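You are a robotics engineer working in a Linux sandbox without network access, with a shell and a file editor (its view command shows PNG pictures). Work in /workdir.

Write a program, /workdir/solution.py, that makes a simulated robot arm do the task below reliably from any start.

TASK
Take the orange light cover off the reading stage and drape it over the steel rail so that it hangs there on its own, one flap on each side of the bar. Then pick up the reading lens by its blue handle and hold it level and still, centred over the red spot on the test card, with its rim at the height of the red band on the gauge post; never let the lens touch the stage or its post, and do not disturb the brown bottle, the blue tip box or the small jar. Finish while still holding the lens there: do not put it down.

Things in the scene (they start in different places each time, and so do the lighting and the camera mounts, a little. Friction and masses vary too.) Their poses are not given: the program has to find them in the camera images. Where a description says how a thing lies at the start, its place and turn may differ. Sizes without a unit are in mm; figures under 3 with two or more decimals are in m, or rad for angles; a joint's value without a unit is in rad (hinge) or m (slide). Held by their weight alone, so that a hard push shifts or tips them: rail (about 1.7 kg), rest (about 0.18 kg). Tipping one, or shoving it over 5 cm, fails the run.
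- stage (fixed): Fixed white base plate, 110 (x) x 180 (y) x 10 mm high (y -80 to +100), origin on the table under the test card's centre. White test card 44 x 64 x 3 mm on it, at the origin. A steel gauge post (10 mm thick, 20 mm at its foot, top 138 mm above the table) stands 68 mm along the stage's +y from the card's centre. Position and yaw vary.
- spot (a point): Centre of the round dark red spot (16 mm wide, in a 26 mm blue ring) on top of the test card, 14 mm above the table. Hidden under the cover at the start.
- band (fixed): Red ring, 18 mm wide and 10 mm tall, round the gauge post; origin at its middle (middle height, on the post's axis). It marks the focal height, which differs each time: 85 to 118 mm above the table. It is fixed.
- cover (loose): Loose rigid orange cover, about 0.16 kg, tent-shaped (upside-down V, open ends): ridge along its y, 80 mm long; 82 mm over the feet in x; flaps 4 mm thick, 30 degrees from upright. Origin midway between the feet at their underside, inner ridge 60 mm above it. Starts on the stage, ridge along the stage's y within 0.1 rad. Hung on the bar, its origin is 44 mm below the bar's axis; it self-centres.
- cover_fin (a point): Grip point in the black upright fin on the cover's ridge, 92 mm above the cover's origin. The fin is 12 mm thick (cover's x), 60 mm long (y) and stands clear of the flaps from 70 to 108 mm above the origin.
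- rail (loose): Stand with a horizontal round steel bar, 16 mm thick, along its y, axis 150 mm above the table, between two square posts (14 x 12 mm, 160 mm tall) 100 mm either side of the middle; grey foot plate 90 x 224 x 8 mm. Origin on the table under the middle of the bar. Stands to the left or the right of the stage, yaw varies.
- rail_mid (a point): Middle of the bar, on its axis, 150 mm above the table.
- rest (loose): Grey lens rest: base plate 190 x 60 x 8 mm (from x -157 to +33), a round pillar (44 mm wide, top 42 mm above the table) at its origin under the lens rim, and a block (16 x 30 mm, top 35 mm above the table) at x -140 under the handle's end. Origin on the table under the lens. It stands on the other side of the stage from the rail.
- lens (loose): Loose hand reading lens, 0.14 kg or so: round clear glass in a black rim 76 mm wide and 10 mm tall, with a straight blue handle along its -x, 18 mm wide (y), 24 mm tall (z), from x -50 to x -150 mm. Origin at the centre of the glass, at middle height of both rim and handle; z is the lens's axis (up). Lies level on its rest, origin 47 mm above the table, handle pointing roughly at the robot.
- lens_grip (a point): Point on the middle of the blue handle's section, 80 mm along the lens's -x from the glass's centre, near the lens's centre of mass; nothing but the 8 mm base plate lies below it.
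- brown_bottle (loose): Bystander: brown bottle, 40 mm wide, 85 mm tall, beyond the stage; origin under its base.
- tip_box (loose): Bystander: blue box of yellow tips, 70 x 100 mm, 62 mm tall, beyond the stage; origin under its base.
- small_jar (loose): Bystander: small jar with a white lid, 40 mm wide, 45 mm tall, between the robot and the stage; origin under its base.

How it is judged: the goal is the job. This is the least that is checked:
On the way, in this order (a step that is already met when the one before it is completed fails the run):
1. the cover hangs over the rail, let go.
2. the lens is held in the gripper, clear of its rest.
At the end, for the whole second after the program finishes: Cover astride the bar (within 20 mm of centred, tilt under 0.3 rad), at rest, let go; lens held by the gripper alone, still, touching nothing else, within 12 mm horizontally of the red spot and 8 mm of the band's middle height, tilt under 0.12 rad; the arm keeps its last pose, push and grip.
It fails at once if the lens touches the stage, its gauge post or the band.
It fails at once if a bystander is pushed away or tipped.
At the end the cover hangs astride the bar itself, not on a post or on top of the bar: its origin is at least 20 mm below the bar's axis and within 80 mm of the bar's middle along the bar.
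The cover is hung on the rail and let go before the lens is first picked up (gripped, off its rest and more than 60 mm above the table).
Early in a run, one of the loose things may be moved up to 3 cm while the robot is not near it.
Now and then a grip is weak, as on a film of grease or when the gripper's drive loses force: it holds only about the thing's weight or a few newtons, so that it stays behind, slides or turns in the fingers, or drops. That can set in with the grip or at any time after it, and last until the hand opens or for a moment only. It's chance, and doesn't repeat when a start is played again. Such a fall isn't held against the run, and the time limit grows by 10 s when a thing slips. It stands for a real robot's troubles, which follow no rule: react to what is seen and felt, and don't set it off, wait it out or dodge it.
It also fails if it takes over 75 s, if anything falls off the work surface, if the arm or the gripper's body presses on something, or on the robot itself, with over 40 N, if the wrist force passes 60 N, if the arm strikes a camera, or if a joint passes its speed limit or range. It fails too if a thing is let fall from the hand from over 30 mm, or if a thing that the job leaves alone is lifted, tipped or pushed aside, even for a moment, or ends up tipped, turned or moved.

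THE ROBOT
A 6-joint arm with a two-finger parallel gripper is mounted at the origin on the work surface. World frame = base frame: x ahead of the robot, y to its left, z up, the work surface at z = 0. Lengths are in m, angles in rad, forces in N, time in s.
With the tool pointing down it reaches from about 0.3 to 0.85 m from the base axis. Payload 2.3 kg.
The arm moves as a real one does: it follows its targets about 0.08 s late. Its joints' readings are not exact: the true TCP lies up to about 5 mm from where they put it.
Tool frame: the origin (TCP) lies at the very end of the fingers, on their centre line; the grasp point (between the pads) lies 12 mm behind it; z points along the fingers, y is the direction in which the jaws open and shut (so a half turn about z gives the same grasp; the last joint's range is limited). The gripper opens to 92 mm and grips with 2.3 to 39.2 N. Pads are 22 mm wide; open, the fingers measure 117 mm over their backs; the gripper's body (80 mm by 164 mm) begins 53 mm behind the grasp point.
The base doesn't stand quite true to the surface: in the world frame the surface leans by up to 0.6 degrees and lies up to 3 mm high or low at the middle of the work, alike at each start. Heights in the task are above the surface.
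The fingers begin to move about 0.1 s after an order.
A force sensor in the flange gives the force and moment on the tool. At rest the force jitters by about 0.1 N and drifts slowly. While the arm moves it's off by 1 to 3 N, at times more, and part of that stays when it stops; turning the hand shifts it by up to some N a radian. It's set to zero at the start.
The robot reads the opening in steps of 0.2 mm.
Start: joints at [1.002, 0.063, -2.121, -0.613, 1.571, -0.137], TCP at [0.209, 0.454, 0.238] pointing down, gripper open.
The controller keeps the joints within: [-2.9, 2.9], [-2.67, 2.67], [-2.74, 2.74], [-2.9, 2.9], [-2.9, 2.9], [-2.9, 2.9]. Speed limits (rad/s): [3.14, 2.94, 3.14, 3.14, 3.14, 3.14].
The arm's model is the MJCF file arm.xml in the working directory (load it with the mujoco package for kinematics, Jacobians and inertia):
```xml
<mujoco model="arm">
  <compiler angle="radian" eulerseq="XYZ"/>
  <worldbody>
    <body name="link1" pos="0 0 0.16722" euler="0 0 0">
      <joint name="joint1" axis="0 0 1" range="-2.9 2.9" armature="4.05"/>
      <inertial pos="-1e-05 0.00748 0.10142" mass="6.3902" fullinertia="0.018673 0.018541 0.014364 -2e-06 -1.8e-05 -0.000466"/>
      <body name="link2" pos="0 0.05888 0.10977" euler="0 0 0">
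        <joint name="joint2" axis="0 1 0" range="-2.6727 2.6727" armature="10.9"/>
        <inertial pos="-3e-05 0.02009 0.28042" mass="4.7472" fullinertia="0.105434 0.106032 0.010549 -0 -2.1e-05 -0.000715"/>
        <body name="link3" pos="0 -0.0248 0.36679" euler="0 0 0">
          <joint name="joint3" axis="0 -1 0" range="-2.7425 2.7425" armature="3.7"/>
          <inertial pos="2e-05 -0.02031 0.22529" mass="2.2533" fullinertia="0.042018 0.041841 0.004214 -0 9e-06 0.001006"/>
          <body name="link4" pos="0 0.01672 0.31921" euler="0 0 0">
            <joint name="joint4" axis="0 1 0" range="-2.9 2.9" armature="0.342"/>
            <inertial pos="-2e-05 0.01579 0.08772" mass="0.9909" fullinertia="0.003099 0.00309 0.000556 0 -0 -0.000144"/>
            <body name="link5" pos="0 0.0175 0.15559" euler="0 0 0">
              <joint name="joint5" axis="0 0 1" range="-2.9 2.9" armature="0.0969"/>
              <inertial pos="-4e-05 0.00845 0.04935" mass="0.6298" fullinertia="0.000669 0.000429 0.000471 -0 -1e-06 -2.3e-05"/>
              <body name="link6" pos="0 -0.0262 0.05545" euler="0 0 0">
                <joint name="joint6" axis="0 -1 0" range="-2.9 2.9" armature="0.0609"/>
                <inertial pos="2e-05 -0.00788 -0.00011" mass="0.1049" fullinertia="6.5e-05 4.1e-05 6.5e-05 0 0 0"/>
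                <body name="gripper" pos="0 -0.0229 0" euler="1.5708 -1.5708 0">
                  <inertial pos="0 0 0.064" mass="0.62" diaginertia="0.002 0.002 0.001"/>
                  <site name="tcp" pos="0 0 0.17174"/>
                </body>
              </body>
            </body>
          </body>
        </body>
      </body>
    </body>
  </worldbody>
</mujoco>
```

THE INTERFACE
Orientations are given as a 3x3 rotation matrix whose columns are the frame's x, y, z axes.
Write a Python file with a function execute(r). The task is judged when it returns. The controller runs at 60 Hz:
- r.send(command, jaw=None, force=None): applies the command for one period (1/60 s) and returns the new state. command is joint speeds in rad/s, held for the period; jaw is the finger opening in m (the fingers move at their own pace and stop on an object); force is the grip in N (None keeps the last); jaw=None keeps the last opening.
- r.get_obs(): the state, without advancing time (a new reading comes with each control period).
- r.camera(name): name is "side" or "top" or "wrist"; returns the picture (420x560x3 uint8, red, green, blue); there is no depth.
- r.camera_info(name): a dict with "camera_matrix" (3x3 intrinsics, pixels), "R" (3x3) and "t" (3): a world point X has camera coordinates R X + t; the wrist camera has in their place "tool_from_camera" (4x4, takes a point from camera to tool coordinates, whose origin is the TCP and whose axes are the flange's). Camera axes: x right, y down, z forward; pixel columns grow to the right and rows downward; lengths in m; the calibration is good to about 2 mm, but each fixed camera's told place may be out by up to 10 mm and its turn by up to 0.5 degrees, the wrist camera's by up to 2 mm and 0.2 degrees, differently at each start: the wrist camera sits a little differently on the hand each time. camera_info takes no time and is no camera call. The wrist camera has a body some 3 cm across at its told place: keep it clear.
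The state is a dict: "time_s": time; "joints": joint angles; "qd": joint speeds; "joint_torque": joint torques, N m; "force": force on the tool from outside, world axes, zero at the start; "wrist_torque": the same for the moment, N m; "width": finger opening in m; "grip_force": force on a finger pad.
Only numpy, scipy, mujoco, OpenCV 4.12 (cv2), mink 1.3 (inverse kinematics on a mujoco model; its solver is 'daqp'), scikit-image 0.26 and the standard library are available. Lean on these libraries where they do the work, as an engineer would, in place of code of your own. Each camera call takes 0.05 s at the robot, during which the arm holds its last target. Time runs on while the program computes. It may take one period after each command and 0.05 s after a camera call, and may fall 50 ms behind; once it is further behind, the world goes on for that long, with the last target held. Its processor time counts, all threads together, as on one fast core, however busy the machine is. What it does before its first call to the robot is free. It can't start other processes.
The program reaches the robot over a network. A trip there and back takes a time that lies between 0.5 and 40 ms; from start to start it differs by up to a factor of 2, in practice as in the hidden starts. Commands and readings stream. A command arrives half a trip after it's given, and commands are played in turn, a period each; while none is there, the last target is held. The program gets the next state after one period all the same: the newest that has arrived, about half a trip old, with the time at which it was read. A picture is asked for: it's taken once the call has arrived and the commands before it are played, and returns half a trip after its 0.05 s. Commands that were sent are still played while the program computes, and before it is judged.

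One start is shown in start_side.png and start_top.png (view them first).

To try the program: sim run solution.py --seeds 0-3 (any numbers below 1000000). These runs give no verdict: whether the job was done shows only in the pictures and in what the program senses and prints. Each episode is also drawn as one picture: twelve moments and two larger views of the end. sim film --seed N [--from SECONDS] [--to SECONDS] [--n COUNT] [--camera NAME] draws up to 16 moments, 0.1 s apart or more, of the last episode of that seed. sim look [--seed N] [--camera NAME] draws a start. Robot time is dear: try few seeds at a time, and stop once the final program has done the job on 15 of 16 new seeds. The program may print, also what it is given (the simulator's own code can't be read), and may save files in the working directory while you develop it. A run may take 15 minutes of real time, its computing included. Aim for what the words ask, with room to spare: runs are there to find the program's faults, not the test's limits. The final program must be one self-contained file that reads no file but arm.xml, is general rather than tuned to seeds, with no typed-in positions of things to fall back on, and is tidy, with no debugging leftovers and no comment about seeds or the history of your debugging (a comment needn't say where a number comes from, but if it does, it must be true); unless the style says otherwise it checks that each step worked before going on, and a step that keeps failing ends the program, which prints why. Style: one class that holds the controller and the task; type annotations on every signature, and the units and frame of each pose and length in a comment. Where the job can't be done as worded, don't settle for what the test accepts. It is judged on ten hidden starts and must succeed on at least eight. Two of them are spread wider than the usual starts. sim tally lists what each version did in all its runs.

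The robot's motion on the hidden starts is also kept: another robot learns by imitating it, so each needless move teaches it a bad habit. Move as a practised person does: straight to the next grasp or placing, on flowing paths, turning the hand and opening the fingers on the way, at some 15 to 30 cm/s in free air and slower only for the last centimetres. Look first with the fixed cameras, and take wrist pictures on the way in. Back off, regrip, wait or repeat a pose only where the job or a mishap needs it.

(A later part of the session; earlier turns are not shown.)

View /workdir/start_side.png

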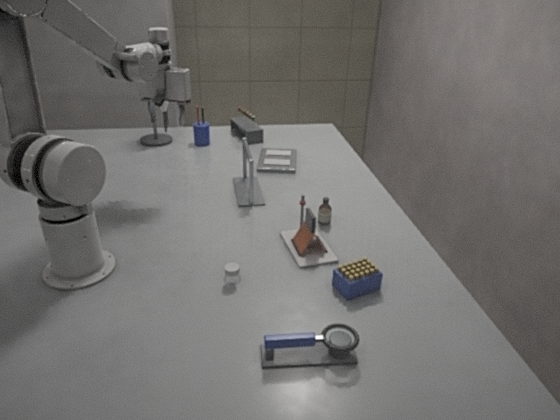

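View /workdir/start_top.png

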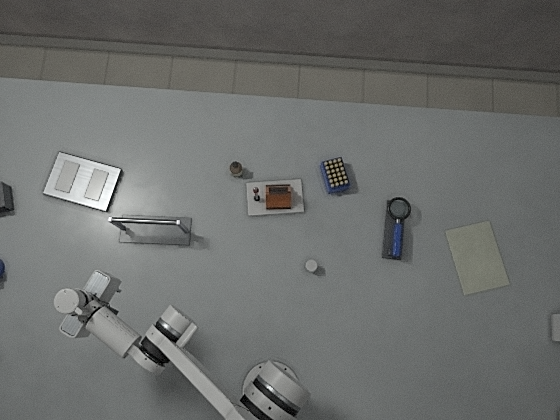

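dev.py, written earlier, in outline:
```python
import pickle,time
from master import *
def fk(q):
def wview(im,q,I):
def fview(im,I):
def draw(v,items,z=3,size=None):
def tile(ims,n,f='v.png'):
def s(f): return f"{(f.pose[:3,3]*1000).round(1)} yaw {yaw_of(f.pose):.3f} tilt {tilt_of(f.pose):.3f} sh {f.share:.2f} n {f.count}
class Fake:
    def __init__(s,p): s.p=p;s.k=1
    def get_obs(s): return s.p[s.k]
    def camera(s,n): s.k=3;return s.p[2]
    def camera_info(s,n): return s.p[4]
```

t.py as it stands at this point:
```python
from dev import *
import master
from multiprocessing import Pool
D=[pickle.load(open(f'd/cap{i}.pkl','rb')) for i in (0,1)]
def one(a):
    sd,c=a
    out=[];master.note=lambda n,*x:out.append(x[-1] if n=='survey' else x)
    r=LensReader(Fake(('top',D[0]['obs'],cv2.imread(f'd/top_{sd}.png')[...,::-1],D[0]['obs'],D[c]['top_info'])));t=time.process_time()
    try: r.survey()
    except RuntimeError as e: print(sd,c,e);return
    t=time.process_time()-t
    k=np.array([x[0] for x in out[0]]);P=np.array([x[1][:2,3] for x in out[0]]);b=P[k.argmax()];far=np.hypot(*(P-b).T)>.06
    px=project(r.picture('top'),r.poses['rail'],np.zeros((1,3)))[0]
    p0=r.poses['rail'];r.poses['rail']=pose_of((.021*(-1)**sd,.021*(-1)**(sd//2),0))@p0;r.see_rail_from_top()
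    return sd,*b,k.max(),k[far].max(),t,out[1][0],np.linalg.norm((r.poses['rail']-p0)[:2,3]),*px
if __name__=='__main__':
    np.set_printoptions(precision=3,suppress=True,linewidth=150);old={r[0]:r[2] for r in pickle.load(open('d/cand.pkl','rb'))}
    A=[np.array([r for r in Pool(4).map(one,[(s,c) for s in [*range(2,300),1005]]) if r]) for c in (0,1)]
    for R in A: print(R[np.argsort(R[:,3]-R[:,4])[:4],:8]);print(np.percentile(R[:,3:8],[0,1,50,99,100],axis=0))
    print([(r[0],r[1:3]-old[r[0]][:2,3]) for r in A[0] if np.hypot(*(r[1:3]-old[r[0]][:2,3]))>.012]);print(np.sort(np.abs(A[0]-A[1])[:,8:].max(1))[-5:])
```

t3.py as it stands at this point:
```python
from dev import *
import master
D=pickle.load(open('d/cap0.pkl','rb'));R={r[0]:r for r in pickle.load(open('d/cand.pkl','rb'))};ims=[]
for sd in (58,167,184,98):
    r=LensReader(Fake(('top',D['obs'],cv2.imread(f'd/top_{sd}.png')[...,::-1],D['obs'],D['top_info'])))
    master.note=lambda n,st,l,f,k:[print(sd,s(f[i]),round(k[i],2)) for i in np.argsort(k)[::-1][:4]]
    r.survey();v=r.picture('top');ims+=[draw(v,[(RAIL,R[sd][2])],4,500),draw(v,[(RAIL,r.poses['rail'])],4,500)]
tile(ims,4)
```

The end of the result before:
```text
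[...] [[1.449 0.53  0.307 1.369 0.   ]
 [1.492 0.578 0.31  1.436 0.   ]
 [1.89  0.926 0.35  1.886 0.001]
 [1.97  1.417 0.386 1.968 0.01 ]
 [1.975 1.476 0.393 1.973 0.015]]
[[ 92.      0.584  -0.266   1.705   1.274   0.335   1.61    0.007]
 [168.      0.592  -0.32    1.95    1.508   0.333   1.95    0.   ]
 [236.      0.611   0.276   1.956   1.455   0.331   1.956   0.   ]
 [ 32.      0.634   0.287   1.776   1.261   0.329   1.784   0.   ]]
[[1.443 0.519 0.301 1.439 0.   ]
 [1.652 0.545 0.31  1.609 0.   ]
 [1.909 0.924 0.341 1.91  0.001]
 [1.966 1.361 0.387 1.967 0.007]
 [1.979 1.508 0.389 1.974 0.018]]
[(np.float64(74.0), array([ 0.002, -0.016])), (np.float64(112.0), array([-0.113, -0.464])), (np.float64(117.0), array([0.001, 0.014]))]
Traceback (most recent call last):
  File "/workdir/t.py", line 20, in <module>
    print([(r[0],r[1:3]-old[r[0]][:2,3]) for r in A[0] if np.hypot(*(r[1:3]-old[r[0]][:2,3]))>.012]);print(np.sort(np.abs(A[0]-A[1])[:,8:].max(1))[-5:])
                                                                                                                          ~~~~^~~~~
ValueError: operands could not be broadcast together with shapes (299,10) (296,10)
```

```bash
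cd /workdir; sed -i 's/RAIL_LIKENESS = 0.9 /RAIL_LIKENESS = 1.15 /' master.py; cat > t3.py <<'E'
from dev import *
D=[pickle.load(open(f'd/cap{i}.pkl','rb')) for i in (0,1)];ims=[]
for sd in (95,164,245):
  for c in (0,1):
    r=LensReader(Fake(('top',D[0]['obs'],cv2.imread(f'd/top_{sd}.png')[...,::-1],D[0]['obs'],D[c]['top_info'])));v=r.picture('top')
    S=[find(v,STAGE,pose_of((*b[:2,3],0)),.045,.9) for b in blobs(v,ORANGE,.04)];L=[find(v,LENS.shape,g,.012,.1) for g in lens_guesses(v,.047)]
    print(sd,c,[s(f) for f in S],s(best_of(L)));ims.append(draw(v,[(STAGE,best_of(S).pose)],4,450))
tile(ims,6)
E
python t3.py
```

View /workdir/v.png

```text
95 0 ['[523.9 -60.6  -0. ] yaw -0.021 tilt 0.000 sh 0.82 n 36 sig [2.4 3.3 0. ]', '[773.6 -85.2  -0. ] yaw 0.219 tilt 0.000 sh 0.27 n 11 sig [4.4 5.  0. ]'] [ 559.4 -316.4   47. ] yaw 0.145 tilt 0.000 sh 0.94 n 45 sig [2.9 2.7 0. ]
95 1 ['[518.5 -57.9  -0. ] yaw -0.126 tilt 0.000 sh 0.68 n 30 sig [2.5 3.9 0. ]', '[ 763.2 -104.4    0. ] yaw 0.091 tilt 0.000 sh 0.28 n 11 sig [4.5 5.5 0. ]'] [ 529.2 -311.8   47. ] yaw 0.056 tilt 0.000 sh 0.92 n 44 sig [2.9 2.7 0. ]
164 0 ['[436.8 107.9  -0. ] yaw -0.142 tilt 0.000 sh 0.91 n 41 sig [2.4 3.5 0. ]', '[ 683.3 -142.5    0. ] yaw 0.535 tilt 0.000 sh 0.30 n 13 sig [4.9 4.7 0. ]'] [536.4 379.9  47. ] yaw 0.687 tilt 0.000 sh 1.00 n 47 sig [2.7 2.5 0. ]
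164 1 ['[447.4 117.4  -0. ] yaw -0.251 tilt 0.000 sh 0.69 n 31 sig [2.5 3.8 0. ]', '[ 674.1 -165.7    0. ] yaw 0.447 tilt 0.000 sh 0.30 n 13 sig [4.3 4.8 0. ]'] [569.9 375.5  47. ] yaw 0.597 tilt 0.000 sh 0.98 n 46 sig [2.7 2.5 0. ]
245 0 ['[662.1 -25.8  -0. ] yaw -0.228 tilt 0.000 sh 0.98 n 42 sig [2.3 3.4 0. ]', '[ 668.8 -156.6    0. ] yaw 0.570 tilt 0.000 sh 0.23 n 10 sig [3.4 5.7 0. ]'] [ 419.6 -345.2   47. ] yaw -0.126 tilt 0.000 sh 0.84 n 41 sig [2.8 2.5 0. ]
245 1 ['[647.6 -67.2  -0. ] yaw -0.326 tilt 0.000 sh 0.65 n 28 sig [3.2 3.9 0. ]', '[ 654.2 -165.6    0. ] yaw 0.460 tilt 0.000 sh 0.30 n 13 sig [3.2 6.1 0. ]'] [ 389.5 -327.5   47. ] yaw -0.216 tilt 0.000 sh 0.86 n 43 sig [2.8 2.5 0. ]
```

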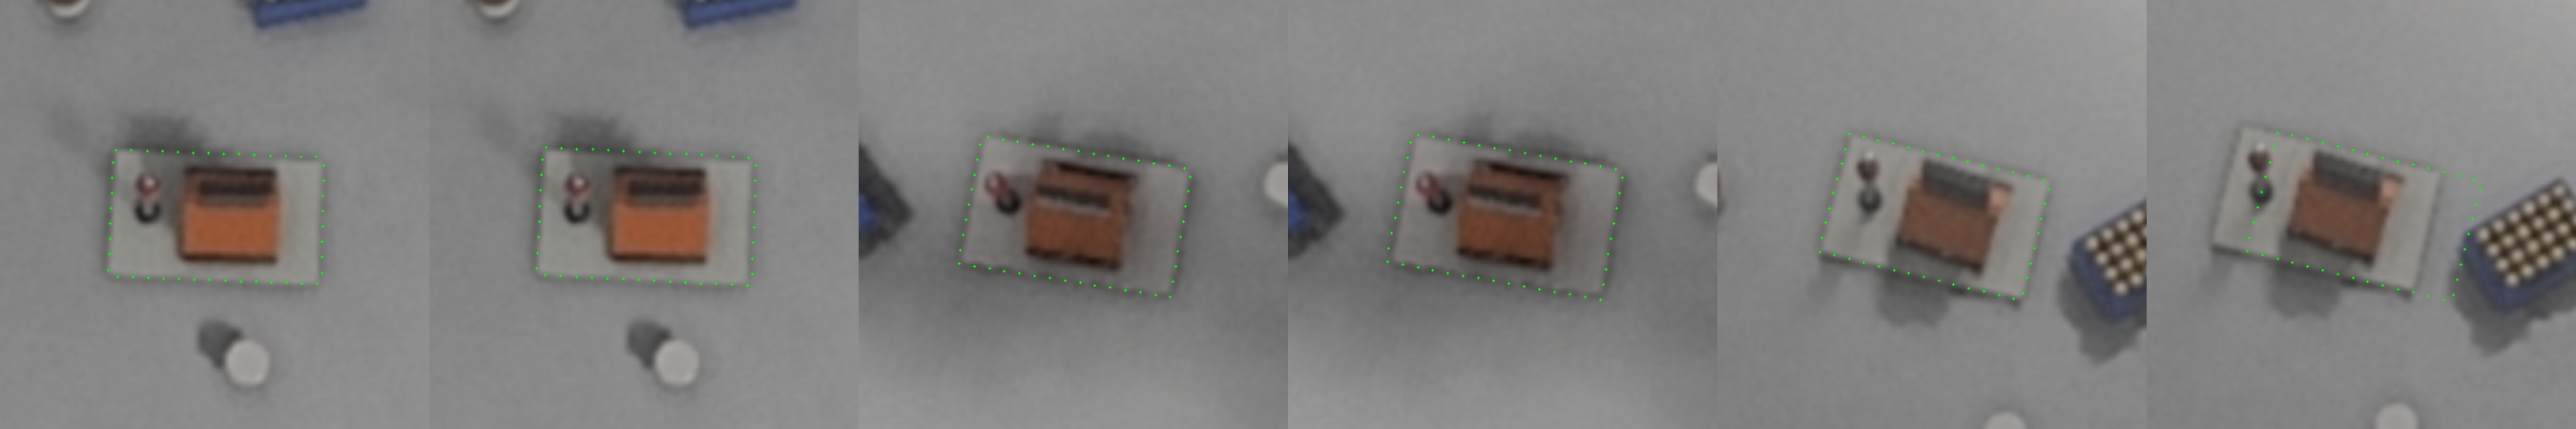

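```bash
cd /workdir && cat master.py && cat t.py && cat strip.py
```

```text
"""Hang the light cover on the rail, then hold the reading lens over the spot at the band's height.

Things are found by fitting outlines of their known shapes to pictures: roughly with the top camera,
exactly with the wrist camera on the way in. The hand moves by overlapping smooth strokes, so that
what is seen on the way just bends the path. A thing that slips is put back, or found, and taken again.

Units are m, rad, N and s unless a comment says mm or px. The world frame is the robot's base frame.
The hand frame is the tool frame turned over about its x: origin at the TCP, z up when the fingers
point down, x towards the wrist camera's side, jaws along y.
"""
from __future__ import annotations

from collections import deque, namedtuple
from itertools import product
from typing import Any, Iterable, Sequence

import cv2
import mink
import mujoco
import numpy as np
from scipy.interpolate import CubicHermiteSpline, interp1d
from scipy.ndimage import gaussian_filter1d
from scipy.spatial.transform import Rotation

cv2.setNumThreads(1)

Array = np.ndarray
Pose = np.ndarray  # 4x4, m; takes points from a thing's own frame to the world unless said otherwise

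# A picture: float RGB (NaN where the hand is in the way), intrinsics (px), camera-from-world (m).
View = namedtuple("View", "image matrix from_world")
# A convex piece of a thing: its corners (m, the thing's frame), the RGB weights by which it stands
# out from what is round it (None: it only hides other pieces), and whether it is see-through.
Part = namedtuple("Part", "points tint clear", defaults=(None, False))
# A fitted thing: its pose, the share of its visible outline that lies on an edge of the picture,
# the number of outline samples on an edge, and the standard deviations of the pose's six freedoms.
Fit = namedtuple("Fit", "pose share count sigma")
# A thing to be picked up: its pieces, the hand's pose in its frame, and its width (m) between the jaws.
Thing = namedtuple("Thing", "name shape grasp width")


def pose_of(position: Sequence[float], yaw: float = 0.0, pitch: float = 0.0) -> Pose:
    """Pose at `position` (m), turned by `yaw` about z and then `pitch` about its own y (rad)."""
    pose = np.eye(4)
    pose[:3, :3] = Rotation.from_euler("ZY", [yaw, pitch]).as_matrix()
    pose[:3, 3] = position
    return pose


def yaw_of(pose: Pose) -> float:
    """Heading (rad) of a pose's x axis about z."""
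    return float(np.arctan2(pose[1, 0], pose[0, 0]))


def tilt_of(pose: Pose) -> float:
    """Angle (rad) between a pose's z axis and the upright."""
    return float(np.arccos(np.clip(pose[2, 2], -1.0, 1.0)))


def moved(pose: Pose, points: Array) -> Array:
    """`points` (m) taken through `pose`."""
    return np.asarray(points) @ pose[:3, :3].T + pose[:3, 3]


def box(xs: Sequence[float], ys: Sequence[float], zs: Sequence[float]) -> Array:
    """Corners (m) of a box whose limits are given in mm."""
    return np.array(list(product(xs, ys, zs))) / 1000


def rings(circles: Sequence[tuple[float, float]], y: float = 0.0) -> Array:
    """Points (m) on level circles, each (radius, height) in mm, round the upright through (0, y)."""
    turn = np.linspace(0, 2 * np.pi, 32, endpoint=False)
    return np.array([(r * np.cos(a), y + r * np.sin(a), z) for r, z in circles for a in turn]) / 1000


def prism(section: Sequence[tuple[float, float]], half: float) -> Array:
    """Corners (m) of a prism along y from its (x, z) section and half its length, in mm."""
    return np.array([(x, y, z) for x, z in section for y in (-half, half)]) / 1000


# RGB weights, scaled so that a clear edge is a step of about 1.
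ORANGE = (1 / 35, 0.0, -1 / 35)
BLUE = (-1 / 25, 0.0, 1 / 25)
RED = (1 / 30, -1 / 30, 0.0)
DEEP_RED = (1 / 60, -1 / 35, 0.0)
BLACK = (-1 / 30, 0.0, 0.0)
GLASS = (1 / 30, 0.0, 0.0)
WHITE = (1 / 25, 1 / 25, 0.0)
GREY = (-1 / 16, -1 / 16, 0.0)
STEEL = (1 / 20, 1 / 20, 0.0)  # counts whether lighter or darker

# The things, in mm in their own frames. Pieces are listed top down: each hides those that follow.
COVER_SHAPE = (
    Part(box((-6, 6), (-30, 30), (68, 108)), BLACK),
    *(Part(prism([(s * 35.5, 6), (s * 32, 4.5), (0, 60), (s * 2.5, 64)], 40), ORANGE) for s in (-1, 1)),
    *(Part(box((s * 35.5, s * 41), (-40, 40), (0, 6)), BLACK) for s in (-1, 1)),
)
LENS_SHAPE = (
    Part(np.vstack([box((-150, -50), (-7, 7), (-10, 10)), box((-148, -52), (-9, 9), (-10, 10)),
                    box((-148, -52), (-7, 7), (-12, 12))]), BLUE),
    Part(box((-50, -35), (-5, 5), (-4, 4))),
    Part(rings([(28, 0)]), GLASS, True),
    Part(rings([(33 + 5 * np.cos(a), 5 * np.sin(a)) for a in np.linspace(-1.2, 1.2, 7)]), BLACK),
)
RAIL = (
    *(Part(box((-7, 7), (y - 6, y + 6), (160,)), STEEL) for y in (-100, 100)),
    Part(prism([(8 * np.cos(a), 150 + 8 * np.sin(a)) for a in np.arange(16) * np.pi / 8], 94), STEEL),
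    *(Part(box((-7, 7), (y - 6, y + 6), (8, 160))) for y in (-100, 100)),
    Part(box((-45, 45), (-112, 112), (0, 8)), STEEL),
)
POST = Part(rings([(6, 18), (6, 138)], 68))
PLATE = Part(box((-55, 55), (-80, 100), (10,)), WHITE)
STAGE = (POST, PLATE)
BARE_STAGE = (POST, Part(rings([(8, 14)]), RED, True), Part(rings([(13, 14)]), BLUE), PLATE)
BAND = (Part(rings([(5, 5), (5, 25)])), Part(rings([(8.3, -5), (9, -4.3), (9, 4.3), (8.3, 5)]), DEEP_RED))
RAIL_FOOT = (*(Part(part.points) for part in RAIL[:-1]), RAIL[-1]._replace(tint=GREY))  # for seeing from afar
# The undersides of the fingers, the gripper's body and the wrist camera, in the hand frame.
HAND = (box((-11, 11), (-38, 38), (0,)), box((-40, 40), (-82, 82), (65,)), box((51, 86), (-30, 5), (134,)))
NOTHING = Fit(np.eye(4), 0.0, 0, np.zeros(6))

COVER = Thing("cover", COVER_SHAPE, pose_of((0, 0, 0.080), np.pi / 2), 0.012)
LENS = Thing("lens", LENS_SHAPE, pose_of((-0.080, 0, -0.012)), 0.018)

POST_Y = 0.068  # m, stage frame
BAND_BIAS = 0.002  # m by which the wrist camera overrates the band's height
LENS_ON_REST, LENS_ON_TABLE = 0.047, 0.012  # m, height of the lens's origin
CLUTTER_TOP = 0.105  # m, world z; safely above the bystanders
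HUNG = pose_of((0, 0, 0.106))  # the hanging cover in the rail's frame
PADS = np.array([0.0, 0.0, 0.012])  # m, hand frame; the grasp point
FLIP = np.diag([1.0, -1.0, -1.0, 1.0])  # between hand frame and tool frame

# The hand is steered by five numbers: world x, y, z (m), yaw and pitch (rad).
UP = np.array([0.0, 0.0, 1.0, 0.0, 0.0])
AS_LENGTH = np.array([1.0, 1.0, 1.0, 0.16, 0.25])  # m of path for a unit of each
SPEED = 0.28  # m/s
SPEEDING_UP, SLOWING_DOWN = 0.7, 0.28  # m/s^2
REACH = 0.81  # m from the base's axis, with the hand at the rail's height
WRIST_TURN = 2.66  # rad; most that the hand's yaw may lead its bearing from the base

PERIOD = 1 / 60  # s
EXPOSURE = 0.05  # s from the taking of a picture to the first state after it
GRIPPER_ROW = 305  # px; below this row the wrist camera sees only the gripper
WIDE, NARROW = 0.092, 0.050  # m, jaw openings
GRIP_FORCE, TIGHT_FORCE = 30.0, 39.0  # N; as a rule, and when the grip is felt to fail
TOUCH, BUMP = 4.0, 20.0  # N, sudden changes of the wrist force
SLIP = 0.005  # m; a thing that has moved this far in the fingers has slipped
RAIL_LIKENESS = 1.15  # least score of find_rail() that is believed
TRIES = 6


def project(view: View, pose: Pose, points: Array) -> Array:
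    """Pixels of `points` (m, in the frame whose world pose is `pose`)."""
    rays = moved(view.from_world @ pose, points) @ view.matrix.T
    return rays[:, :2] / np.maximum(rays[:, 2:], 0.01)


def back_project(view: View, pixel: Sequence[float], height: float) -> Array:
    """The world point (m) at `height` (m) that shows at `pixel`."""
    camera = np.linalg.inv(view.from_world)
    ray = camera[:3, :3] @ np.linalg.solve(view.matrix, [*pixel, 1.0])
    return camera[:3, 3] + ray * (height - camera[2, 3]) / ray[2]


def without(view: View, model: Sequence[Part], pose: Pose) -> View:
    """The view with everything blanked that `model` at `pose` hides."""
    mask = np.zeros(view.image.shape[:2], np.uint8)
    for part in reversed(model):
        corners = np.clip(project(view, pose, part.points), -3000, 3000).round().astype(np.int32)
        cv2.fillConvexPoly(mask, cv2.convexHull(corners), int(not part.clear))
    image = view.image.copy()
    image[cv2.dilate(mask, np.ones((5, 5), np.uint8)) > 0] = np.nan
    return view._replace(image=image)


def outline(view: View, model: Sequence[Part], pose: Pose, spacing: float) -> tuple[Array, Array, Array]:
    """Samples, `spacing` px apart, on the visible outlines of a thing's pieces.

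    Returns their places (m, the thing's frame), outward normals (image) and tints.
    """
    hulls = []
    for part in model:
        pixels = project(view, pose, part.points)
        order = cv2.convexHull(pixels.astype(np.float32), returnPoints=False).ravel()
        loop = np.r_[order, order[0]]
        sides = np.diff(pixels[loop], axis=0)
        lengths = np.linalg.norm(sides, axis=1) + 1e-9
        hulls.append((part.points[loop], pixels[order], sides[:, ::-1] * (1, -1) / lengths[:, None], lengths))
    places, normals, tints = [], [], []
    for i, (part, (corners, _, outward, lengths)) in enumerate(zip(model, hulls)):
        if part.tint is None:
            continue
        ends = np.r_[0.0, np.cumsum(lengths)]
        along = np.linspace(0, ends[-1], int(np.clip(ends[-1] / spacing, 8, 200)), endpoint=False)
        along += along[1] / 2
        side = np.searchsorted(ends, along) - 1
        place = corners[side] + (corners[side + 1] - corners[side]) * ((along - ends[side]) / lengths[side])[:, None]
        pixels = project(view, pose, place)
        seen = np.ones(len(place), bool)
        for j, (other, (_, starts, others_outward, _)) in enumerate(zip(model, hulls)):
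            if not other.clear and (j < i or (j > i and other.tint == part.tint == ORANGE)):
                seen &= (pixels @ others_outward.T - (starts * others_outward).sum(1)).max(1) > 1.5
        places.append(place[seen])
        normals.append(outward[side[seen]])
        tints.append(np.tile(part.tint, (seen.sum(), 1)))
    return np.vstack(places), np.vstack(normals), np.vstack(tints)


def sample(image: Array, columns: Array, rows: Array) -> Array:
    """The image at the given pixels; NaN outside it."""
    return cv2.remap(image, columns.astype(np.float32, copy=False), rows.astype(np.float32, copy=False),
                     cv2.INTER_LINEAR, borderValue=(np.nan,) * 3)


def search(view: View, model: Sequence[Part], guess: Pose, reach: float, turn: float, rise: float = 0.0,
           grain: float = 0.004) -> Pose:
    """Best match of a thing, to `grain` (m), within `reach` (m, world x, y), `turn` (rad) and `rise` (m) of `guess`."""
    scale = view.matrix[0, 0] / (view.from_world @ guess)[2, 3]  # px per m
    gap = float(np.clip(grain * scale, 1.3, 4.0))  # px; grid step, and how far to look each side of an edge
    size = max(np.linalg.norm(part.points[:, :2], axis=1).max() for part in model)  # m
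    steps = [np.linspace(-far, far, 2 * int(np.ceil(far * scale / gap / 1.3)) + 1) for far in (reach, reach, rise)]
    shifts = np.stack(np.meshgrid(*steps), -1).reshape(-1, 3)
    offsets = (shifts @ view.from_world[:3, :3].T @ view.matrix.T).astype(np.float32)
    channels = {part.tint: cv2.transform(view.image, np.float32([part.tint])) for part in model if part.tint}
    best, best_score = guess, -np.inf
    turns = int(np.ceil(turn * size * scale / gap / 2))
    for yaw in np.arange(-turns, turns + 1) * turn / max(turns, 1):
        pose = guess.copy()
        pose[:3, :3] = pose_of((0, 0, 0), yaw)[:3, :3] @ guess[:3, :3]
        places, normals, tints = outline(view, model, pose, 0.012 * scale)
        rays = (moved(view.from_world @ pose, places) @ view.matrix.T).astype(np.float32)
        score = np.zeros(len(shifts), np.float32)
        for tint, channel in channels.items():
            mine = (tints == tint).all(1)
            if mine.any():
                depth = rays[mine, 2:] + offsets[:, 2]
                u, v = (rays[mine, :1] + offsets[:, 0]) / depth, (rays[mine, 1:2] + offsets[:, 1]) / depth
                du, dv = (gap * normals[mine]).astype(np.float32).T[:, :, None]
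                step = sample(channel, u - du, v - dv) - sample(channel, u + du, v + dv)
                step = np.abs(step) if tint == STEEL else step
                score += np.clip(cv2.patchNaNs(step, 0.4), -0.5, 1.0).sum(0)  # hidden samples count as middling
        if score.max() / len(places) > best_score:
            best_score = score.max() / len(places)
            pose[:3, 3] += shifts[score.argmax()]
            best = pose
    return best


def refine(view: View, model: Sequence[Part], guess: Pose, sigma: Sequence[float], reach: int = 4,
           pivot: Sequence[float] = (0.0, 0.0, 0.0)) -> Fit:
    """Pull a thing's outline on to the picture's edges, looking up to `reach` px for them.

    `sigma` says how far the guess may be out: along (m) and about (rad) the thing's own axes,
    taken through `pivot` (m, the thing's frame).
    """
    # Each round finds the nearest edge across the outline at every sample, then takes a robust Gauss-Newton step.
    stiffness = np.diag(1 / np.maximum(sigma, 1e-6) ** 2)
    change, pose = np.zeros(6), guess
    for span in (reach, reach, max(reach // 2, 3), 3, 2):
        places, normals, tints = outline(view, model, pose, 4.0 if reach > 3 else 2.0)
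        pixels = project(view, pose, places)
        across = np.arange(-2 * span - 2, 2 * span + 3) / 2
        colours = sample(view.image, pixels[:, :1] + normals[:, :1] * across, pixels[:, 1:] + normals[:, 1:] * across)
        profile = np.einsum("nkc,nc->nk", colours, tints)
        step = profile[:, :-4] - profile[:, 4:]
        step = np.where((tints == STEEL).all(1)[:, None], np.abs(step), step)
        visible = np.isfinite(step[:, 2 * span - 2:2 * span + 3]).all(1)
        step = np.nan_to_num(step)
        peak = np.clip((step * np.exp(-0.5 * (across[2:-2] / span) ** 2)).argmax(1), 1, step.shape[1] - 2)
        left, middle, right = (step[np.arange(len(step)), peak + k] for k in (-1, 0, 1))
        miss = across[2 + peak] + np.clip((right - left) / np.maximum(2 * middle - left - right, 1e-6) / 4, -0.5, 0.5)
        weight = visible * np.clip(2 * middle - 0.4, 0, 1) / 9  # neighbouring samples err alike

        to_camera = view.from_world @ pose
        slope = np.c_[normals * view.matrix[0, 0], -((pixels - view.matrix[:2, 2]) * normals).sum(1)]
        slope = slope / moved(to_camera, places)[:, 2:] @ to_camera[:3, :3]
        jacobian = np.c_[slope, np.cross(places - pivot, slope)]
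        update = np.zeros(6)
        for _ in range(3):
            robust = weight / (1 + ((miss - jacobian @ update) / (span / 3)) ** 2)
            information = (jacobian.T * robust) @ jacobian + stiffness
            update = np.linalg.solve(information, jacobian.T @ (robust * miss) - stiffness @ change)
        change += update
        shift = pose_of(change[:3])
< truncated lines 284-643 >
...een) @ fit.pose))
        if fit.share < 0.45 or fit.count < 40:
            self.give_up_grip("is not to be seen in the hand")
        self.held = np.linalg.inv(self.hand_seen) @ fit.pose
        note("slip", self.slip_since(self.gripped))
        if self.slip_since(self.gripped) < SLIP:
            self.held[:3, :3] = self.gripped[:3, :3]  # so small a turn is only the fit's noise
        return without(view, shape, fit.pose)

    def see_rail_from_top(self) -> None:
        """Update the rail, which may have been moved, unless the arm hides it."""
        likeness, rail = find_rail(self.picture("top"), self.poses["rail"], 0.04, 0.15)
        note("toprail", likeness, rail[:2, 3])
        if likeness > RAIL_LIKENESS:
            self.poses["rail"] = rail

    def see_rail(self, view: View, turn: float) -> bool:
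        """Update the rail, whose yaw is good to `turn` (rad), from a wrist picture; whether it is where expected."""
        guess = search(view, RAIL, self.poses["rail"], 0.04, turn, grain=0.001)
        fit = refine(view, RAIL, guess, (0.002, 0.002, 0.001, 0, 0, 0.02), 2)
        note("rail", fit)
        if fit.share < 0.4 or fit.count < 50:
            return False
        shift, self.poses["rail"] = (np.linalg.inv(self.poses["rail"]) @ fit.pose)[:2, 3], fit.pose
        return bool((np.abs(shift) < (0.012, 0.02)).all())

    def hangs(self) -> bool:
        """Whether the cover, where last seen, is astride the bar."""
        cover = np.linalg.inv(self.poses["rail"] @ HUNG) @ self.poses["cover"]
        return bool((np.abs(cover[:3, 3]) < (0.015, 0.04, 0.012)).all() and tilt_of(cover) < 0.25)

    def look_for(self, thing: Thing) -> None:
        """Find a thing that may have fallen: with the wrist camera, or failing that from the top."""
        for camera, rise, lean, least in (("wrist", 0.01, 0.2, 0.65), ("top", 0.0, 0.0, 0.75)):
            view = self.picture(camera)
            guesses = [(self.poses[thing.name], 0.3)]  # world pose, and how far (rad) its yaw may be out
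            if thing is LENS:
                guesses += [(guess, 0.2) for guess in lens_guesses(view, LENS_ON_TABLE)]
            else:  # upright on the table, or caught on the rail
                guesses += [(pose_of((*blob[:2, 3], 0.003)), np.pi / 2) for blob in blobs(view, ORANGE, 0.035)]
                guesses += [(pose_of((*blob[:2, 3], 0.112), yaw_of(self.poses["rail"]), roll), 0.1)
                            for blob in blobs(view, ORANGE, 0.145)[:2] for roll in (-0.3, 0.0, 0.3)]
            fit = best_of(find(view, thing.shape, guess, 0.035, turn, rise, lean) for guess, turn in guesses)
            note("look", camera, fit)
            if fit.share > least and fit.count > 25:
                self.poses[thing.name] = within_wrist(fit.pose) if thing is COVER else fit.pose
                return
        raise RuntimeError(f"the {thing.name} is nowhere to be seen in a pose it can be taken from")

    # ---- The task ----

    def survey(self) -> None:
        """Find everything with the top camera."""
        view = self.picture("top")
        stage = best_of(find(view, STAGE, pose_of((*blob[:2, 3], 0)), 0.045, 0.9) for blob in blobs(view, ORANGE, 0.04))
        lens = best_of(find(view, LENS.shape, guess, 0.012, 0.1) for guess in lens_guesses(view, LENS_ON_REST))
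        if stage.share < 0.7 or lens.share < 0.6:
            raise RuntimeError("the stage or the lens is not to be seen")
        cover = find(view, COVER.shape, raised(stage.pose, 0.01), 0.035, 0.1)
        # The rail is sought in tiles that cover the arm's reach on the side away from the lens.
        side, rest = np.sign(stage.pose[1, 3] - lens.pose[1, 3]), without(view, (PLATE,), stage.pose)
        tiles = product(np.arange(0.35, REACH, 0.125), side * np.arange(0.15, 0.6, 0.125))  # m, world x and y
        rails = [find_rail(rest, pose_of((*tile, 0)), 0.07, 0.8) for tile in tiles if np.hypot(*tile) < REACH]
        note("survey", stage, lens, rails)
        likeness, rail = max(rails, key=lambda found: found[0])
        if likeness < RAIL_LIKENESS:
            raise RuntimeError("the rail is not to be seen")
        self.poses = {"stage": stage.pose, "cover": cover.pose, "lens": lens.pose, "rail": within_wrist(rail)}

    def lies_low(self, thing: Thing) -> bool:
        """Whether a thing's grip point has a floor close under it, as a fallen lens's has."""
        return (self.poses[thing.name] @ thing.grasp)[2, 3] < self.poses["stage"][2, 3] + 0.024

    def grasp_pose(self, thing: Thing) -> Pose:
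        """World pose of the hand on a thing: at its grip point, or near it if a floor or a tall thing is close."""
        grasp = raised(self.poses[thing.name] @ thing.grasp, 0.007 if self.lies_low(thing) else 0.0)
        shifts = np.array(list(product((0, -0.008, 0.008, -0.016, 0.016), (0,), (0, 0.004, 0.008))))  # m, hand frame
        gaps = self.clearance(np.array([steering(grasp @ pose_of(shift)) for shift in shifts]))
        if gaps.max() < 0.002:
            raise RuntimeError(f"the {thing.name} lies too close to the rail or the post to be taken")
        return grasp @ pose_of(shifts[np.argmax(np.minimum(gaps, 0.01) - 0.1 * np.linalg.norm(shifts, axis=1))])

    def pick(self, thing: Thing) -> None:
        """Go to a thing, look at it on the way in and close on it."""
        self.travel(raised(self.poses[thing.name] @ thing.grasp, 0.1))
        self.follow(0.05)
        view = self.picture("wrist")
        if thing is COVER:
            self.see_stage(view, STAGE)
        lean = 0.1 if tilt_of(self.poses[thing.name]) > 0.001 else 0.0  # only a fallen thing lies askew
        fit = find(view, thing.shape, self.poses[thing.name], 0.045, 0.3, 0.005, lean)
        note(thing.name, fit)
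        if fit.share < 0.58 or fit.count < 50:
            raise RuntimeError(f"the {thing.name} is not where it was seen")
        self.poses[thing.name], self.jaw = fit.pose, NARROW
        self.travel(self.grasp_pose(thing), enter=0.04)
        self.touch_down(feeling=self.lies_low(thing))

        self.jaw = 0.0
        self.tick()
        if thing is COVER:
            self.see_rail_from_top()  # while the jaws close
        for _ in range(45):
            if self.grip_is_strong() and self.state["width"] < thing.width + 0.003:
                break
            self.tick()
        note("grip", self.state["width"], self.state["grip_force"])
        if abs(self.state["width"] - thing.width) > 0.003:
            raise RuntimeError(f"the jaws missed the {thing.name}")
        if not self.grip_is_strong():
            raise RuntimeError(f"the grip on the {thing.name} is weak")
        offset = (np.linalg.inv(self.hand()) @ fit.pose @ thing.grasp)[:3, 3] * (1, 0, 1)  # the jaws centre it in y
        self.gripped = self.held = pose_of(offset) @ np.linalg.inv(thing.grasp)
        self.load, self.slipping = thing, False

    def check_firm(self, most: float = SLIP) -> View:
        """Look at the load and fail if it has slipped `most` (m); returns the wrist picture without it."""
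        view = self.see_load()
        if self.slip_since(self.gripped) >= most:
            self.give_up_grip("slides in the fingers")
        return view

    def lift_towards(self, goal: Pose) -> None:
        """Set off with the load for its world pose `goal`, and see that it comes along."""
        height = self.target[2]  # m, world z
        self.travel(goal @ np.linalg.inv(self.held), leave=0.02)
        while self.target[2] < height + 0.024 and len(self.plan):
            self.tick()
        self.check_firm(0.8 * SLIP)
        if self.slack > 6:
            self.give_up_grip("is held weakly")

    def put(self, goal: Pose, enter: float) -> None:
        """Set the load down at its world pose `goal`, the last `enter` (m) straight down, and let go."""
        self.travel(raised(goal, 0.001) @ np.linalg.inv(self.held), enter=enter)
        self.touch_down(feeling=self.slipping)
        self.poses[self.load.name] = goal
        self.let_go()

    def let_go(self) -> None:
        """Open the jaws, and wait until they are clear of what they held."""
        self.load, self.jaw = None, NARROW
        for _ in range(60):
            if self.state["width"] > 0.028:
                return
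            self.tick()
        raise RuntimeError("the jaws do not open")

    def hang_cover(self) -> None:
        """Take the cover by its fin and hang it on the bar."""
        if self.load or not self.hangs():
            over_bar = raised(HUNG, 0.082)  # rail frame
            if not self.load:
                self.pick(COVER)
                self.lift_towards(self.poses["rail"] @ over_bar)
            for turn in (0.0, 0.12, 0.12):  # rad; it is hung only once two looks agree on where the bar is
                self.follow(0.012)
                if self.see_rail(self.see_load(), turn):
                    break
                self.travel(self.poses["rail"] @ over_bar @ np.linalg.inv(self.held))
            else:
                raise RuntimeError("the rail is not where it was seen")
            self.put(self.poses["rail"] @ HUNG, enter=0.045)
            sigma = (0.005, 0.005, 0.005, 0.05, 0.2, 0.05)  # m and rad, cover frame; it may rock about the bar
            fit = refine(self.picture("wrist"), COVER.shape, self.poses["cover"], sigma, 6)
            note("hung", fit._replace(pose=np.linalg.inv(self.poses["cover"]) @ fit.pose))
            self.poses["cover"] = fit.pose
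            if fit.share < 0.55 or not self.hangs():
                raise RuntimeError("the cover is not seen to hang on the bar")
        self.hung = True

    def reading_pose(self, yaw: float) -> Pose:
        """World pose for the lens, heading `yaw` (rad): level, over the spot at the band's height."""
        return pose_of(self.poses["stage"][:3, 3] + (0, 0, self.band()[0]), yaw)

    def hold_lens(self) -> None:
        """Take the lens by its handle and hold it over the spot."""
        if not self.load:
            self.pick(LENS)
        # As little turning as leaves the gripper's body room beside post and rail, and keeps the band in view.
        turns = np.linspace(-0.7, 0.6, 27)  # rad, stage frame
        yaws = yaw_of(self.poses["stage"]) + turns
        gaps = self.clearance(np.array([steering(self.reading_pose(yaw) @ LENS.grasp) for yaw in yaws]) - UP * 0.01)
        cost = 0.005 * np.abs(yaws - self.target[3]) + 0.02 * np.maximum(turns - 0.3, 0)
        yaw = yaws[np.argmax(np.minimum(gaps, 0.03) - cost)]

        self.lift_towards(raised(self.reading_pose(yaw), 0.045))
        self.follow(0.035)
        if not self.see_stage(self.check_firm(), BARE_STAGE):
            raise RuntimeError("the stage is not to be seen below the lens")
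        self.travel(self.reading_pose(yaw) @ np.linalg.inv(self.held))
        if self.band()[1] > 0.003:
            self.follow(0.022)
            self.see_stage(self.check_firm(), BARE_STAGE)
            self.bend(self.reading_pose(yaw) @ np.linalg.inv(self.held))
        for _ in range(TRIES):
            self.settle()
            before = self.held
            seen = self.see_stage(self.check_firm(), BARE_STAGE)
            lens, goal = self.hand_seen @ self.held, self.reading_pose(yaw)
            miss = np.linalg.norm((goal - lens)[:3, 3])  # m
            note("miss", (goal - lens)[:3, 3], tilt_of(lens), self.state["grip_force"])
            if miss > 0.003 or tilt_of(lens) > 0.05:
                sag = self.target[:3] - self.hand_seen[:3, 3]  # m, world; how far the arm rests from its target
                self.bend(pose_of(sag) @ goal @ np.linalg.inv(self.held))
            elif seen and self.band()[1] < 0.004 and self.slip_since(before) < 0.001:
                print(f"The lens is seen {1000 * miss:.1f} mm from its place, tilted {tilt_of(lens):.3f} rad.")
                return
        raise RuntimeError("the lens is not seen to rest over the spot at the band's height")

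    def recover(self, thing: Thing) -> None:
        """After a mishap: back off with a sound load; else put a slipping one back, open, rise and find the thing."""
        self.brake()
        if self.load and self.slipping:
            self.put(self.poses[thing.name], enter=0.02)
        if not self.load:
            self.let_go()
        aim = self.target + self.plan.sum(0)
        height = np.clip(aim[2] + 0.04, (self.poses[thing.name] @ thing.grasp)[2, 3] + 0.1, 0.28)  # m, world z
        self.travel(pose_of((*aim[:2], height), aim[3], aim[4] if self.load else 0.0))
        self.follow()
        if not self.load:
            self.look_for(thing)

    def run(self) -> None:
        """Do the steps in turn, each up to TRIES times; say why if one keeps failing."""
        for step, thing in ((self.survey, None), (self.hang_cover, COVER), (self.hold_lens, LENS)):
            for attempt in range(TRIES):
                try:
                    if attempt and thing:
                        self.recover(thing)
                    step()
                    break
                except RuntimeError as trouble:
                    print(f"{step.__name__}, try {attempt + 1}: {trouble}.")
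            else:
                print(f"Stopped: {step.__name__} failed {TRIES} times.")
                return
        print("Done: the cover hangs on the rail and the lens is held over the spot.")


def note(*a): pass


def execute(r: Any) -> None:
    """Do the task with the robot `r`."""
    LensReader(r).run()
from dev import *
import master
from multiprocessing import Pool
D=[pickle.load(open(f'd/cap{i}.pkl','rb')) for i in (0,1)]
def one(a):
    sd,c=a
    out=[];master.note=lambda n,*x:out.append(x[-1] if n=='survey' else x)
    r=LensReader(Fake(('top',D[0]['obs'],cv2.imread(f'd/top_{sd}.png')[...,::-1],D[0]['obs'],D[c]['top_info'])));t=time.process_time()
    try: r.survey()
    except RuntimeError as e: print(sd,c,e);return
    t=time.process_time()-t
    k=np.array([x[0] for x in out[0]]);P=np.array([x[1][:2,3] for x in out[0]]);b=P[k.argmax()];far=np.hypot(*(P-b).T)>.06
    px=project(r.picture('top'),r.poses['rail'],np.zeros((1,3)))[0]
    p0=r.poses['rail'];r.poses['rail']=pose_of((.021*(-1)**sd,.021*(-1)**(sd//2),0))@p0;r.see_rail_from_top()
    return sd,*b,k.max(),k[far].max(),t,out[1][0],np.linalg.norm((r.poses['rail']-p0)[:2,3]),*px
if __name__=='__main__':
    np.set_printoptions(precision=3,suppress=True,linewidth=150);old={r[0]:r[2] for r in pickle.load(open('d/cand.pkl','rb'))}
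    A=[np.array([r for r in Pool(4).map(one,[(s,c) for s in [*range(2,300),1005]]) if r]) for c in (0,1)]
    for R in A: print(R[np.argsort(R[:,3]-R[:,4])[:4],:8]);print(np.percentile(R[:,3:8],[0,1,50,99,100],axis=0))
    print([(r[0],r[1:3]-old[r[0]][:2,3]) for r in A[0] if np.hypot(*(r[1:3]-old[r[0]][:2,3]))>.012]);print(np.sort(np.abs(A[0]-A[1])[:,8:].max(1))[-5:])
import re
s=open('master.py').read()
s=s.replace("def note(*a): pass\n\n\n","")
s=re.sub(r"(?m)^ *note\(.*\n","",s)
open('solution.py','w').write(s)
```

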